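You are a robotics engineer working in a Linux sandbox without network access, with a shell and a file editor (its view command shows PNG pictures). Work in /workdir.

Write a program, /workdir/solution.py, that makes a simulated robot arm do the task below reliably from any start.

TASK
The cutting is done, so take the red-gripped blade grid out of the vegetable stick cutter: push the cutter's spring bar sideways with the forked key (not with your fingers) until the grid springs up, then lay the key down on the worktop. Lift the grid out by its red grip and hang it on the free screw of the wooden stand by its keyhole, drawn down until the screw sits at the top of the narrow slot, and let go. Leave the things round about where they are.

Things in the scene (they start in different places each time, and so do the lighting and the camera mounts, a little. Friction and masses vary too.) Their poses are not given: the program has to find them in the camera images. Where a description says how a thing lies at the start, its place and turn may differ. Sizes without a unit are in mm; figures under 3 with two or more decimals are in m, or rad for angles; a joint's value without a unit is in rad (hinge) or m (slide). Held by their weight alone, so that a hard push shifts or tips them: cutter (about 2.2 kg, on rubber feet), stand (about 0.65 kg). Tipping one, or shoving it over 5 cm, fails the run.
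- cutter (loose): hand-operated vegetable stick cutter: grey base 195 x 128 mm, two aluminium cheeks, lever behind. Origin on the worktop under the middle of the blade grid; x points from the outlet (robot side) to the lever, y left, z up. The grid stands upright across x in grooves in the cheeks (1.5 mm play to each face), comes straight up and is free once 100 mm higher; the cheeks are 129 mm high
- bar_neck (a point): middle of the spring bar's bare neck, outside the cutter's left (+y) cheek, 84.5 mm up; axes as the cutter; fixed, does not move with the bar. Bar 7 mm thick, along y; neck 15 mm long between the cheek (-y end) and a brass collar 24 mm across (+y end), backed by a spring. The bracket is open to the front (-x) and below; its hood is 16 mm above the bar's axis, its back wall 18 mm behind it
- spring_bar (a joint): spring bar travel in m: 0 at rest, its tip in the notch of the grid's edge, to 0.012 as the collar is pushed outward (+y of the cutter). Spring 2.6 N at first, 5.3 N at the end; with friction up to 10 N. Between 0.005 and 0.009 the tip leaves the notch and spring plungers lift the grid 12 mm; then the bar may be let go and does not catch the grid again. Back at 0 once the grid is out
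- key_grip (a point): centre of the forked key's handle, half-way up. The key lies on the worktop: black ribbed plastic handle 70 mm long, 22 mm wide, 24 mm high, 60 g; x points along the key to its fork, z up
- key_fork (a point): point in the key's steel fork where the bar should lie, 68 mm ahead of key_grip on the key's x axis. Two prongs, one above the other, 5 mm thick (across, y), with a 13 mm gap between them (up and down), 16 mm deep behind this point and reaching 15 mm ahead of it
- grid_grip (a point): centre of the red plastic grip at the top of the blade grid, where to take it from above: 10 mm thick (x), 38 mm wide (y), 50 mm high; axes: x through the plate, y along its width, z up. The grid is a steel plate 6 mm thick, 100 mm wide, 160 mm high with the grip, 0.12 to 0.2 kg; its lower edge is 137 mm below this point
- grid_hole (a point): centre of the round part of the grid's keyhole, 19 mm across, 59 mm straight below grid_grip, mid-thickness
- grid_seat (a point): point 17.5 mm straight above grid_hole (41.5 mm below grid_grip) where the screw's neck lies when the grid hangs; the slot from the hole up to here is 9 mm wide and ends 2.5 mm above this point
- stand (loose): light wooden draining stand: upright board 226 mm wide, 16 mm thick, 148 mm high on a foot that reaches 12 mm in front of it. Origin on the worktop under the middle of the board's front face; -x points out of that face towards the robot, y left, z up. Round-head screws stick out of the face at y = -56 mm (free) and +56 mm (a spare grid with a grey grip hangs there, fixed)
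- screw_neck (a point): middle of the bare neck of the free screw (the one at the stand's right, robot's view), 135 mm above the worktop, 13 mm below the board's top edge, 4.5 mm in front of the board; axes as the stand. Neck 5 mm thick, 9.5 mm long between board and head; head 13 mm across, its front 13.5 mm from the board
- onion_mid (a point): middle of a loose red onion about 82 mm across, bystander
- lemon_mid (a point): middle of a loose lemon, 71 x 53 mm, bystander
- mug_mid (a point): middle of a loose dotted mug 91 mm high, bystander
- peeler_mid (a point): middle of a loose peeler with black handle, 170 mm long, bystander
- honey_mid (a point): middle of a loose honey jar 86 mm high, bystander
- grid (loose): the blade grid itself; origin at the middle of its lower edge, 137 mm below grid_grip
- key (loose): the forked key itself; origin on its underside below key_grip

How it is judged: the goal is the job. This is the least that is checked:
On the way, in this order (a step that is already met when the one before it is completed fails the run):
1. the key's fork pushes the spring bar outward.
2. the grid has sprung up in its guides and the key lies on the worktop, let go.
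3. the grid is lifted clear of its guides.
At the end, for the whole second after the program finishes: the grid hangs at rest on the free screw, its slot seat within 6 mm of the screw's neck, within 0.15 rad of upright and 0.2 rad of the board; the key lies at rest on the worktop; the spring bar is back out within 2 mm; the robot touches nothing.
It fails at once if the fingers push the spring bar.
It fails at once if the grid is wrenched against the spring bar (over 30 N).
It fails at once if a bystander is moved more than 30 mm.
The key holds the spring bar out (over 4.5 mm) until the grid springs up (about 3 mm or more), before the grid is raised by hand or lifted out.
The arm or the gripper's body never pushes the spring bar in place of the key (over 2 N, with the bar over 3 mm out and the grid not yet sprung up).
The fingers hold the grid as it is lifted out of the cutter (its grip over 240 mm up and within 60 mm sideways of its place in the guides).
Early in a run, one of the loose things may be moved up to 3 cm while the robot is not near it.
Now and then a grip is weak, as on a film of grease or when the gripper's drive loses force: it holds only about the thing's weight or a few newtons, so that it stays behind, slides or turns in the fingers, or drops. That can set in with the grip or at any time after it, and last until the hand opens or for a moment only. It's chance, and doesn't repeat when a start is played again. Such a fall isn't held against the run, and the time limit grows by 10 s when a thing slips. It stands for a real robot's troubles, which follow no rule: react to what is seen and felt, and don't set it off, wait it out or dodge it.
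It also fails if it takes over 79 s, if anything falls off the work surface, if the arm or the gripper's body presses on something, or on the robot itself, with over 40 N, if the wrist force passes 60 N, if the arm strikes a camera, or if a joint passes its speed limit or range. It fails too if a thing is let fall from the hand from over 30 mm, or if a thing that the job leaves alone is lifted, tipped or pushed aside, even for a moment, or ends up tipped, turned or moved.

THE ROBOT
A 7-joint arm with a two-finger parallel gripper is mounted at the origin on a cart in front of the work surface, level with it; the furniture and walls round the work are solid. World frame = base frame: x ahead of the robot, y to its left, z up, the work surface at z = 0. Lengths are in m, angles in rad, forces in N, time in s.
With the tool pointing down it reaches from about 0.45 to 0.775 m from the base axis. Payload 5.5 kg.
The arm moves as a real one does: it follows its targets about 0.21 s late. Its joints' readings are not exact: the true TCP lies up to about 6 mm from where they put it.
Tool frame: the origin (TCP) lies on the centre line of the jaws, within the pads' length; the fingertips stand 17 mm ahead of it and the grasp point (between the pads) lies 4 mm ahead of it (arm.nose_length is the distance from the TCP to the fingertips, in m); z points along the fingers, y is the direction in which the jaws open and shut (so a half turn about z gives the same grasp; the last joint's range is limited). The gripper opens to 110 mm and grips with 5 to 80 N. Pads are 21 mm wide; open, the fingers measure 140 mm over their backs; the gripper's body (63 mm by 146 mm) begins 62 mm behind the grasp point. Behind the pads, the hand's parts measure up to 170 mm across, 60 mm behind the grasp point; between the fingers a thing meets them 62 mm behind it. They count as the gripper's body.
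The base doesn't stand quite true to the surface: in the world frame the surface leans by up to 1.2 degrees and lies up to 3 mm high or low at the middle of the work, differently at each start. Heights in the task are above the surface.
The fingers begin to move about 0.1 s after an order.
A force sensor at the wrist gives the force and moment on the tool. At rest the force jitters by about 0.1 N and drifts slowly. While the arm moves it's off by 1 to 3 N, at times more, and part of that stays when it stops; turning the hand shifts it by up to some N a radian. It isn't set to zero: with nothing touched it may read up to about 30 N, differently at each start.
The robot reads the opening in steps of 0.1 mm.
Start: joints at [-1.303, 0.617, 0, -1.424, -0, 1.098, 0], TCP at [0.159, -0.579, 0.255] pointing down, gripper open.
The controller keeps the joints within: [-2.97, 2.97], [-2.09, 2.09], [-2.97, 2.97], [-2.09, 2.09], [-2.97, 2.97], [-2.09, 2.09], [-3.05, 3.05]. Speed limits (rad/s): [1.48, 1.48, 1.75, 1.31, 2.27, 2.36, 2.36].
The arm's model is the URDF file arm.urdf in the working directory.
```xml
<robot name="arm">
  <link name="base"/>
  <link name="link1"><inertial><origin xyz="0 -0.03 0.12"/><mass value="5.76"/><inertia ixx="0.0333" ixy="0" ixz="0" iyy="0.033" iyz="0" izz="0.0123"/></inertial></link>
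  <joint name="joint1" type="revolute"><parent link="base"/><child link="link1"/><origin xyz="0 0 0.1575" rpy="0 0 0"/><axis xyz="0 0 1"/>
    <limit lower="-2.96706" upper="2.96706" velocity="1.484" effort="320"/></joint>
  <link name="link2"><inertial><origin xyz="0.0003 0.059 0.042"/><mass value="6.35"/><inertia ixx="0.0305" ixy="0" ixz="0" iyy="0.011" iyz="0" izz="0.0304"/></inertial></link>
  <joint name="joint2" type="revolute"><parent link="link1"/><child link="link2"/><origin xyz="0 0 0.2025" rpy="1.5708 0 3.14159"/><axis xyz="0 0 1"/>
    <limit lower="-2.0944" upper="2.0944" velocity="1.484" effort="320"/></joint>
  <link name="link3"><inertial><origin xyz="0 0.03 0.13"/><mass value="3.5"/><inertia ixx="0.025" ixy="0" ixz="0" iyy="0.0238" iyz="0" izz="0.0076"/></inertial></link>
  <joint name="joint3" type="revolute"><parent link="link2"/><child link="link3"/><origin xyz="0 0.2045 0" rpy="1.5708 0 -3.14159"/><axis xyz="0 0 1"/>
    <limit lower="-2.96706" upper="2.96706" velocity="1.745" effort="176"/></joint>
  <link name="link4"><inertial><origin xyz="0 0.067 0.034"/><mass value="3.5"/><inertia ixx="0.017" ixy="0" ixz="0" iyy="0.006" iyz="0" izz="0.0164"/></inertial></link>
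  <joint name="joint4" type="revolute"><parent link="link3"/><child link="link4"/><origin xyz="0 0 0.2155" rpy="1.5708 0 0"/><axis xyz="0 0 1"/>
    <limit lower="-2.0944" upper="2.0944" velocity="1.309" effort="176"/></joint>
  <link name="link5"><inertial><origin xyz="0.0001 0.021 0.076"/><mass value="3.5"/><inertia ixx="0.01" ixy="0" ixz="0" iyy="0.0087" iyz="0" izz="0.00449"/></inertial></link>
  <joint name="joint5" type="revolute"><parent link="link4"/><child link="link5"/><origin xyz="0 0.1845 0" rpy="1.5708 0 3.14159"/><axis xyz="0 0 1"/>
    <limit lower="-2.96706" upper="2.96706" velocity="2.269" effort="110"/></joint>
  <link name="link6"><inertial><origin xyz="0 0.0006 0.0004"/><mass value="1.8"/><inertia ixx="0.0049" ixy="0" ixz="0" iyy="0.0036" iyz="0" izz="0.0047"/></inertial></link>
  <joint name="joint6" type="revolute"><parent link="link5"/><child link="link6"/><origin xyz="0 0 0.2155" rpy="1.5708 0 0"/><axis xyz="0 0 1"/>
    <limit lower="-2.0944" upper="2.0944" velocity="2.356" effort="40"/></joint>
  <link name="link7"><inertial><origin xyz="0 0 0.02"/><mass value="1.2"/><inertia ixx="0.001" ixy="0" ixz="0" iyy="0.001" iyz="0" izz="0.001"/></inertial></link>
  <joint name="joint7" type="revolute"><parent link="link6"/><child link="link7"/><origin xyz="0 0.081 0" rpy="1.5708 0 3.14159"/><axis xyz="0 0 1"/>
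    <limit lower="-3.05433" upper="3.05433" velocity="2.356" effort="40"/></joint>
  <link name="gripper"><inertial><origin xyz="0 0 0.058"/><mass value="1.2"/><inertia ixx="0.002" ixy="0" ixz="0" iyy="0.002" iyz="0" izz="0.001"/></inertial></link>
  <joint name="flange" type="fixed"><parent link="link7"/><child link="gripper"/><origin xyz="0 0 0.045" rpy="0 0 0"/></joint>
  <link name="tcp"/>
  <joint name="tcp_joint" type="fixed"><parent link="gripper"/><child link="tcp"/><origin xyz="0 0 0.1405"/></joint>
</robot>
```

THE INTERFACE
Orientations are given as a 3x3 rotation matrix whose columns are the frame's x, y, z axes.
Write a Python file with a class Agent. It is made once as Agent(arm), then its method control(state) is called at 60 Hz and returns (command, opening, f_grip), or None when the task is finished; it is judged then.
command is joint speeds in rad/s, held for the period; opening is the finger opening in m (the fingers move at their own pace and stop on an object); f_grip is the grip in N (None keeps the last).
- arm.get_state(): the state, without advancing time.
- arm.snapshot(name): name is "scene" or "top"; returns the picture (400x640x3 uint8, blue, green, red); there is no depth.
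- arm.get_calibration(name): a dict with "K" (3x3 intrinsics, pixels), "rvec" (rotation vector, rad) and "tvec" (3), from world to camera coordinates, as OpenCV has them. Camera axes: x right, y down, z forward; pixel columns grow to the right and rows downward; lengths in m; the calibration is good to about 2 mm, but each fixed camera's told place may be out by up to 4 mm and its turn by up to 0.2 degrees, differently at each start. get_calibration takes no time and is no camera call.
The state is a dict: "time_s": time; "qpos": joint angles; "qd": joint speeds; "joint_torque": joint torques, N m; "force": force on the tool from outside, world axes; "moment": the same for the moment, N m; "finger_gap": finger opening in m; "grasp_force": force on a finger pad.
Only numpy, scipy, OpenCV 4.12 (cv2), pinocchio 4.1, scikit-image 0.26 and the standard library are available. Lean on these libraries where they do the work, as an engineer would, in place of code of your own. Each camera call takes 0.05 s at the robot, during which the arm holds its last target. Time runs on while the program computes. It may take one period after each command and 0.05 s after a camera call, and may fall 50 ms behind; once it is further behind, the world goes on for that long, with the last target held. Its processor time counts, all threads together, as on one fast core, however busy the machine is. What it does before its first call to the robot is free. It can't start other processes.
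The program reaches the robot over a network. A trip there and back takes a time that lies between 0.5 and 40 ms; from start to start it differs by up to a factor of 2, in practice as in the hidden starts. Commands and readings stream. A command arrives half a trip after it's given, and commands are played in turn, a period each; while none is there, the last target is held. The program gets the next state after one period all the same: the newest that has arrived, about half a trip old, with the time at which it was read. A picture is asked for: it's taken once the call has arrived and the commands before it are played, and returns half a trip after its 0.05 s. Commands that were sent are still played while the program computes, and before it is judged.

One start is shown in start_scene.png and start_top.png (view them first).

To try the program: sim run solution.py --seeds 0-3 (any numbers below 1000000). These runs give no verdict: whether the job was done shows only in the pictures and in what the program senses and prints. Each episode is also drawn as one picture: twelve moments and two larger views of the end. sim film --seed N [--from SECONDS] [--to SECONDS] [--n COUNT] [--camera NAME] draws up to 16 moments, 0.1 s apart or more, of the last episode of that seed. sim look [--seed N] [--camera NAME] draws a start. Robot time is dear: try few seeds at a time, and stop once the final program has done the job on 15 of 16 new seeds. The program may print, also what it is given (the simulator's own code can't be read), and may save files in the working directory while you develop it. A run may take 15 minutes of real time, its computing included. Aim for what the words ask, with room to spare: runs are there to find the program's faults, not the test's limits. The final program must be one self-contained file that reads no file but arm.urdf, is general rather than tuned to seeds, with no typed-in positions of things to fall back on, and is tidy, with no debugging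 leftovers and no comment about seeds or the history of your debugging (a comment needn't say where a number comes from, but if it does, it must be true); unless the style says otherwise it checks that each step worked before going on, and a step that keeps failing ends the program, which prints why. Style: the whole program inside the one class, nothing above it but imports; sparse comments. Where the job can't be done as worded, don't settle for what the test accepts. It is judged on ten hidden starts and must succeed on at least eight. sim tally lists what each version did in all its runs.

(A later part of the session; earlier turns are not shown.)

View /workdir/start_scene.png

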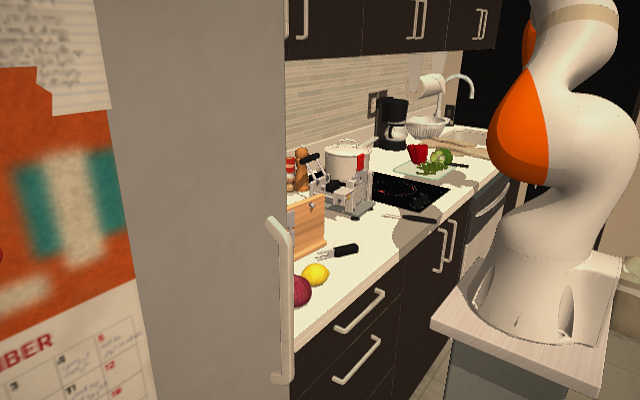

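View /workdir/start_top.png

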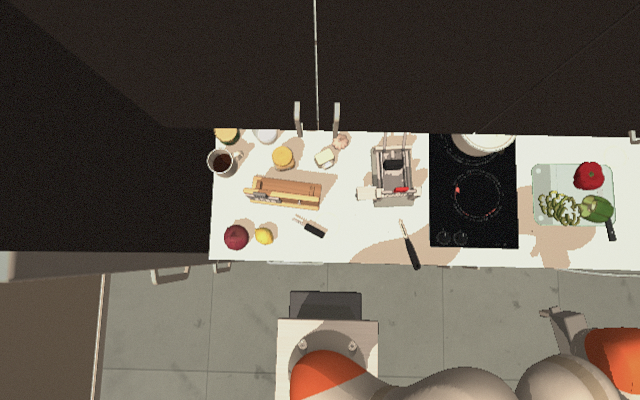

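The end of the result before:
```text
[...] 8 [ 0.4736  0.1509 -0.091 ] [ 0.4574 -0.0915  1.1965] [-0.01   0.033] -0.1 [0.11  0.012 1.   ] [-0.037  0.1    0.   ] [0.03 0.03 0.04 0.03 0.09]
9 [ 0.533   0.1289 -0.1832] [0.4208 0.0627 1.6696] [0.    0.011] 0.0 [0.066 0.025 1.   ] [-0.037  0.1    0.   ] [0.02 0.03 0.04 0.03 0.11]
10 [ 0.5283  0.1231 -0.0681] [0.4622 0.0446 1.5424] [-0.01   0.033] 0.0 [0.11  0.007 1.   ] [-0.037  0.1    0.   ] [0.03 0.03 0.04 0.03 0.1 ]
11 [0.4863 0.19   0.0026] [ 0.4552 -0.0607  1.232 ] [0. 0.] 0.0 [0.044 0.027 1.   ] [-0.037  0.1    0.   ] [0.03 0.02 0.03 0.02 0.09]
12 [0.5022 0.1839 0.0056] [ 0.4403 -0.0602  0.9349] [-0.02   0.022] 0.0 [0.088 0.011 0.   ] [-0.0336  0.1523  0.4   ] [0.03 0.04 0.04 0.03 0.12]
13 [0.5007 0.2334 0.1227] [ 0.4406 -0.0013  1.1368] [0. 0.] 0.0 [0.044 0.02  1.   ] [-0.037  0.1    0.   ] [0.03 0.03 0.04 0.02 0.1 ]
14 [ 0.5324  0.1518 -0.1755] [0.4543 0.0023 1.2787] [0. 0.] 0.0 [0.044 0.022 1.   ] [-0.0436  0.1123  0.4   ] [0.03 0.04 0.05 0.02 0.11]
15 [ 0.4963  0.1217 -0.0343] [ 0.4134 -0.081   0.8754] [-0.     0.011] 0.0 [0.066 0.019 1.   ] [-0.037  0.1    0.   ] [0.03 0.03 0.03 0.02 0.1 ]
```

```bash
cd /workdir; time python3 go.py 2,3,6,10 v
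```

```text
seed 2: ran (52.62 s)
  peaks (forces smoothed over 0.04 s; joint_speed as a share of its limit): {'wrist_N': 19.59, 'joint_speed': 0.85}
  printed:
    KEY 433202
    51.3 s: the grid hangs on the screw
seed 3: ran (73.23 s, 0.2 s of it while the program computed)
  peaks (forces smoothed over 0.04 s; joint_speed as a share of its limit): {'wrist_N': 26.56, 'joint_speed': 0.63}
  printed:
    KEY 359311
    18.1 s: take_key: the key was hemmed in and has been laid in the open
    52.8 s: lift_grid: the jaws are 0.4 mm apart, not 38
    71.9 s: the grid hangs on the screw
seed 6: ran (72.25 s)
  peaks (forces smoothed over 0.04 s; joint_speed as a share of its limit): {'wrist_N': 49.69, 'joint_speed': 0.9}
  printed:
    KEY 070153
    6.2 s: take_key: the hand ran into something
    20.1 s: take_key: the key was hemmed in and has been laid in the open
    70.9 s: the grid hangs on the screw
seed 10: stopped at 5.13 s: the force at the wrist passed 60 N (5.13 s, 0.05 s of it while the program computed)
  peaks (forces smoothed over 0.04 s; joint_speed as a share of its limit): {'wrist_N': 64.5, 'joint_speed': 0.65}
  printed:
    KEY 203142
seed 2 drawn, picture: /workdir/pics/film_25_2.png
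seed 3 drawn, picture: /workdir/pics/film_25_3.png
seed 6 drawn, picture: /workdir/pics/film_25_6.png
seed 10 drawn, picture: /workdir/pics/film_25_10.png
4 run
 
seed 2
  0.0 find_cutter [ 0.5673 -0.2069 -0.191 ]
  0.0 find_stand [ 0.5199  0.1543 -0.14  ]
  0.0 find_key [0.4448 0.0621 1.465 ]
  0.0 grip [-3.1  0.6 -7. ]
  2.4 find_stand [ 0.5296  0.1816 -0.1408]
  2.4 find_key [0.4448 0.0621 1.4642]
  2.4 plan_key_grasp (array([0.4218, 0.0545, 0.029 , 1.4642, 0.    ]), 0.088, np.float64(0.0170337020200699), True)
  6.7 touch [ 0  0 -1] 5.0 None None
  10.9 find_cutter [ 0.5672 -0.2068 -0.191 ]
  13.3 touch [-0.  0. -1.] 19.0 0.2 [ 0.5893 -0.1195  0.1248]
  15.1 touch [-0.2 -1.  -0. ] 25.0 10.9 [ 0.5856 -0.138   0.1287]
  18.0 touch [ 1.  -0.2 -0. ] 40.0 None None
  19.2 touch [ 1.  -0.2 -0. ] 26.0 6.5 [ 0.5924 -0.1342  0.0921]
  20.1 touch [0 0 1] 8.0 2.3 [ 0.5894 -0.1337  0.0945]
  21.5 touch [ 0  0 -1] 8.0 4.4 [ 0.5894 -0.1337  0.0878]
  22.6 touch [0.2 1.  0. ] 9.0 5.6 [ 0.5905 -0.1282  0.0921]
  23.9 touch [0.2 1.  0. ] 12.2 None None
  24.8 plan_key_spot [ 0.5498 -0.1016  0.019  -0.191   0.    ]
  28.0 touch [ 0  0 -1] 13.0 7.0 [ 0.5499 -0.1017  0.012 ]
  30.4 find_key [ 0.4749 -0.0898 -0.2024]
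  30.4 grip [-4.5  0.9  5.7]
  30.4 find_cutter [ 0.5661 -0.2113 -0.187 ]
  30.4 find_stand [ 0.5296  0.1815 -0.1401]
  30.4 find_screw [0.1529 1.4135]
  33.1 draw_up [-0.  0.  0.]
  33.4 draw_up [-0.   0.1  0. ]
  33.4 grip [-0.1  0.  -3.9]
  35.0 draw_up [-0.   0.1 65. ]
  35.0 grip [ 0.9 -0.2 -3.8]
  36.2 draw_up [ 0.  0. 43.]
  36.2 grip [-0.4  0.1 -3.5]
  39.1 grip [ 2.4 -0.3 -2.8]
  41.1 touch [ 1.  -0.1 -0. ] 18.0 10.7 [0.4968 0.1162 0.1968]
  41.1 grip [ 2.  -0.3 -2.8]
  41.1 hole [ 1.1 -0.2  2.4]
  44.1 touch [ 1.  -0.1 -0. ] 19.0 17.4 [0.5128 0.1281 0.1938]
  45.5 touch [0.1 1.  0. ] 12.0 6.7 [0.5133 0.1348 0.1937]
  47.2 touch [-0.1 -1.  -0. ] 12.0 7.3 [0.5113 0.1209 0.1937]
  50.1 touch [ 0  0 -1] 24.0 16.9 [0.5124 0.1282 0.1768]
  51.3 grip [ 2.8 -0.4 -2.8]
  51.3 REPORT the grid hangs on the screw
seed 3
  0.0 find_cutter [ 0.5324 -0.1681  0.028 ]
  0.0 find_stand [0.5265 0.1182 0.0118]
  0.0 find_key [ 0.467  -0.0282  1.636 ]
  0.0 grip [3.9 0.1 0.9]
  2.3 find_stand [0.5265 0.1181 0.0121]
  2.3 find_key [ 0.467  -0.0281  1.636 ]
  2.3 plan_key_grasp (array([ 0.4437, -0.0096,  0.0299,  1.636 ,  0.15  ]), 0.088, np.float64(0.010934677536118088), False)
  8.6 touch [ 0  0 -1] 5.0 None None
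  12.8 find_cutter [ 0.5325 -0.1684  0.031 ]
  13.7 plan_key_spot [ 0.4924 -0.0696  0.019   0.031   0.15  ]
  17.6 touch [ 0  0 -1] 13.0 None None
  18.1 REPORT take_key: the key was hemmed in and has been laid in the open
  19.9 find_stand [0.5265 0.1181 0.0123]
  19.9 find_key [ 0.4168 -0.0783  0.0084]
  19.9 plan_key_grasp (array([ 0.4168, -0.0783,  0.029 ,  0.0084,  0.    ]), 0.044, np.float64(0.06068063888249251), True)
  24.1 touch [ 0  0 -1] 5.0 None None
  26.7 find_cutter [ 0.5326 -0.1683  0.028 ]
  29.7 touch [-0. -0. -1.] 19.0 6.6 [ 0.535  -0.0783  0.1184]
  31.2 touch [ 0. -1. -0.] 25.0 6.7 [ 0.5355 -0.0929  0.1224]
  34.1 touch [1. 0. 0.] 40.0 None None
  35.8 touch [1. 0. 0.] 26.0 12.5 [ 0.5489 -0.0875  0.0859]
  36.8 touch [0 0 1] 8.0 2.9 [ 0.5459 -0.0876  0.0887]
  38.1 touch [ 0  0 -1] 8.0 3.8 [ 0.5459 -0.0876  0.0821]
  39.2 touch [-0.  1.  0.] 9.0 5.7 [ 0.5458 -0.0818  0.0859]
  40.5 touch [-0.  1.  0.] 12.2 None None
  41.5 plan_key_spot [ 0.4928 -0.0694  0.019   0.028   0.    ]
  44.7 touch [ 0  0 -1] 13.0 7.3 [ 0.4928 -0.0694  0.0117]
  47.0 find_key [ 0.4092 -0.078   0.016 ]
  47.0 grip [-2.8 -0.1  5.1]
  47.0 find_cutter [ 0.5322 -0.1724  0.034 ]
  47.0 find_stand [0.5266 0.1181 0.0097]
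  47.0 find_screw [-0.561 -0.374]
  49.6 draw_up [0.  0.4 0. ]
  49.9 draw_up [0.  0.1 0. ]
  49.9 grip [-2.3 -0.1  1. ]
  51.5 draw_up [ 0.  0. 65.]
  52.8 REPORT lift_grid: the jaws are 0.4 mm apart, not 38
  54.4 draw_up [0.  0.4 0. ]
  54.7 draw_up [0.  0.1 0. ]
  54.7 grip [-2.9 -0.1  1. ]
  56.3 draw_up [ 0.  0. 65.]
  56.3 grip [-1.7 -0.1  0.7]
  57.6 draw_up [ 0.  0. 43.]
  57.6 grip [-2.2 -0.1  0.3]
  59.9 grip [-1.2 -0.   0.9]
  61.7 touch [1. 0. 0.] 18.0 8.1 [0.5094 0.0528 0.1931]
  61.7 grip [-1.6 -0.   0.9]
  61.7 hole [1.9 0.  2.9]
  64.8 touch [1. 0. 0.] 19.0 17.2 [0.5231 0.0688 0.1907]
  66.1 touch [-0.  1.  0.] 12.0 7.2 [0.5226 0.0761 0.1906]
  67.8 touch [ 0. -1. -0.] 12.0 6.9 [0.5228 0.0619 0.1906]
  70.7 touch [ 0  0 -1] 24.0 16.9 [0.5227 0.0688 0.1738]
  71.9 grip [ 1.4  0.  -2.5]
  71.9 REPORT the grid hangs on the screw
seed 6
  0.0 find_cutter [ 0.5168 -0.1653  0.203 ]
  0.0 find_stand [ 0.519   0.1385 -0.1198]
  0.0 find_key [ 0.421  -0.0437  1.088 ]
  0.0 grip [2.6 0.5 6.1]
  2.0 find_stand [ 0.5194  0.1385 -0.1214]
  2.0 find_key [ 0.4209 -0.0437  1.0826]
  2.0 plan_key_grasp (array([ 0.3921, -0.0511,  0.032 ,  1.0826, -0.5   ]), 0.088, np.float64(0.016929271737524034), False)
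  6.2 REPORT take_key: the hand ran into something
  7.5 find_stand [ 0.519   0.1385 -0.1192]
  7.5 find_key [ 0.4036 -0.0529  1.08  ]
  7.5 plan_key_grasp (array([ 0.3941, -0.0705,  0.032 ,  1.08  , -0.5   ]), 0.044, np.float64(0.020961320503245503), False)
  11.6 touch [ 0  0 -1] 5.0 2.8 [ 0.3942 -0.0705  0.0292]
  15.0 find_cutter [ 0.5164 -0.1649  0.206 ]
  16.0 plan_key_spot [ 0.4507 -0.0565  0.019   1.006  -0.5   ]
  19.7 touch [ 0  0 -1] 13.0 7.9 [ 0.4507 -0.0565  0.0111]
  20.1 REPORT take_key: the key was hemmed in and has been laid in the open
  22.1 find_stand [ 0.5191  0.1384 -0.1196]
  22.1 find_key [ 0.4073 -0.1275  1.0015]
  22.1 plan_key_grasp (array([ 0.398 , -0.1216,  0.029 ,  1.0015,  0.    ]), 0.066, np.float64(0.017480192464549994), True)
  26.2 touch [ 0  0 -1] 5.0 None None
  29.4 find_cutter [ 0.5166 -0.1651  0.203 ]
  32.7 touch [-0. -0. -1.] 19.0 8.2 [ 0.5033 -0.0759  0.1168]
  34.0 touch [ 0.2 -1.  -0. ] 25.0 5.6 [ 0.5061 -0.0893  0.1208]
  37.0 touch [1.  0.2 0. ] 40.0 None None
  38.5 touch [1.  0.2 0. ] 26.0 10.7 [ 0.5116 -0.083   0.0842]
  39.4 touch [0 0 1] 8.0 2.6 [ 0.5087 -0.0836  0.0868]
  40.8 touch [ 0  0 -1] 8.0 4.0 [ 0.5087 -0.0836  0.0803]
  41.9 touch [-0.2  1.   0. ] 9.0 5.6 [ 0.5076 -0.0781  0.0842]
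  43.2 touch [-0.2  1.   0. ] 12.2 None None
  44.2 plan_key_spot [ 0.4414 -0.0585  0.019   1.003   0.    ]
  47.8 touch [ 0  0 -1] 13.0 7.1 [ 0.4414 -0.0585  0.0119]
  50.0 find_key [ 0.3993 -0.1302  0.9965]
  50.0 grip [-0.4 -0.1  5.2]
  50.0 find_cutter [ 0.5173 -0.1684  0.209 ]
  50.0 find_stand [ 0.5191  0.1384 -0.1199]
  50.0 find_screw [-0.9078 -3.235 ]
  52.8 draw_up [-0. -0.  0.]
  53.1 draw_up [0. 0. 0.]
  53.1 grip [-1.4 -0.3 -1.4]
  54.7 draw_up [-0.  -0.1 65. ]
  54.7 grip [-0.3 -0.1 -1.1]
  56.0 draw_up [ 0.  0. 43.]
  56.0 grip [-1.  -0.2 -0.6]
  58.5 grip [ 0.8 -0.1 -0.9]
  60.6 touch [ 1.  -0.1 -0. ] 18.0 12.0 [0.4915 0.0761 0.1949]
  60.6 grip [ 0.1 -0.  -0.8]
  60.6 hole [ 0.3 -0.   2.6]
  63.6 touch [ 1.  -0.1 -0. ] 19.0 16.7 [0.5064 0.0881 0.1914]
  65.0 touch [0.1 1.  0. ] 12.0 7.0 [0.5068 0.0951 0.1914]
  66.7 touch [-0.1 -1.  -0. ] 12.0 7.1 [0.5051 0.081  0.1913]
  69.7 touch [ 0  0 -1] 24.0 17.9 [0.506  0.0881 0.1735]
  70.9 grip [ 2.9 -0.3 -2.7]
  70.9 REPORT the grid hangs on the screw
seed 10
  0.0 find_cutter [ 0.5473 -0.2049 -0.159 ]
  0.0 find_stand [ 0.5283  0.1229 -0.0691]
  0.0 find_key [0.4623 0.0446 1.543 ]
  0.0 grip [-2.1  0.3  2.8]
  2.3 find_stand [ 0.5286  0.123  -0.0708]
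  2.3 find_key [0.4625 0.0443 1.5546]
  2.3 plan_key_grasp (array([0.4293, 0.0348, 0.029 , 1.5546, 0.    ]), 0.11, np.float64(0.006916987599254269), True)

real	3m0.617s
user	0m0.587s
sys	0m0.122s
```

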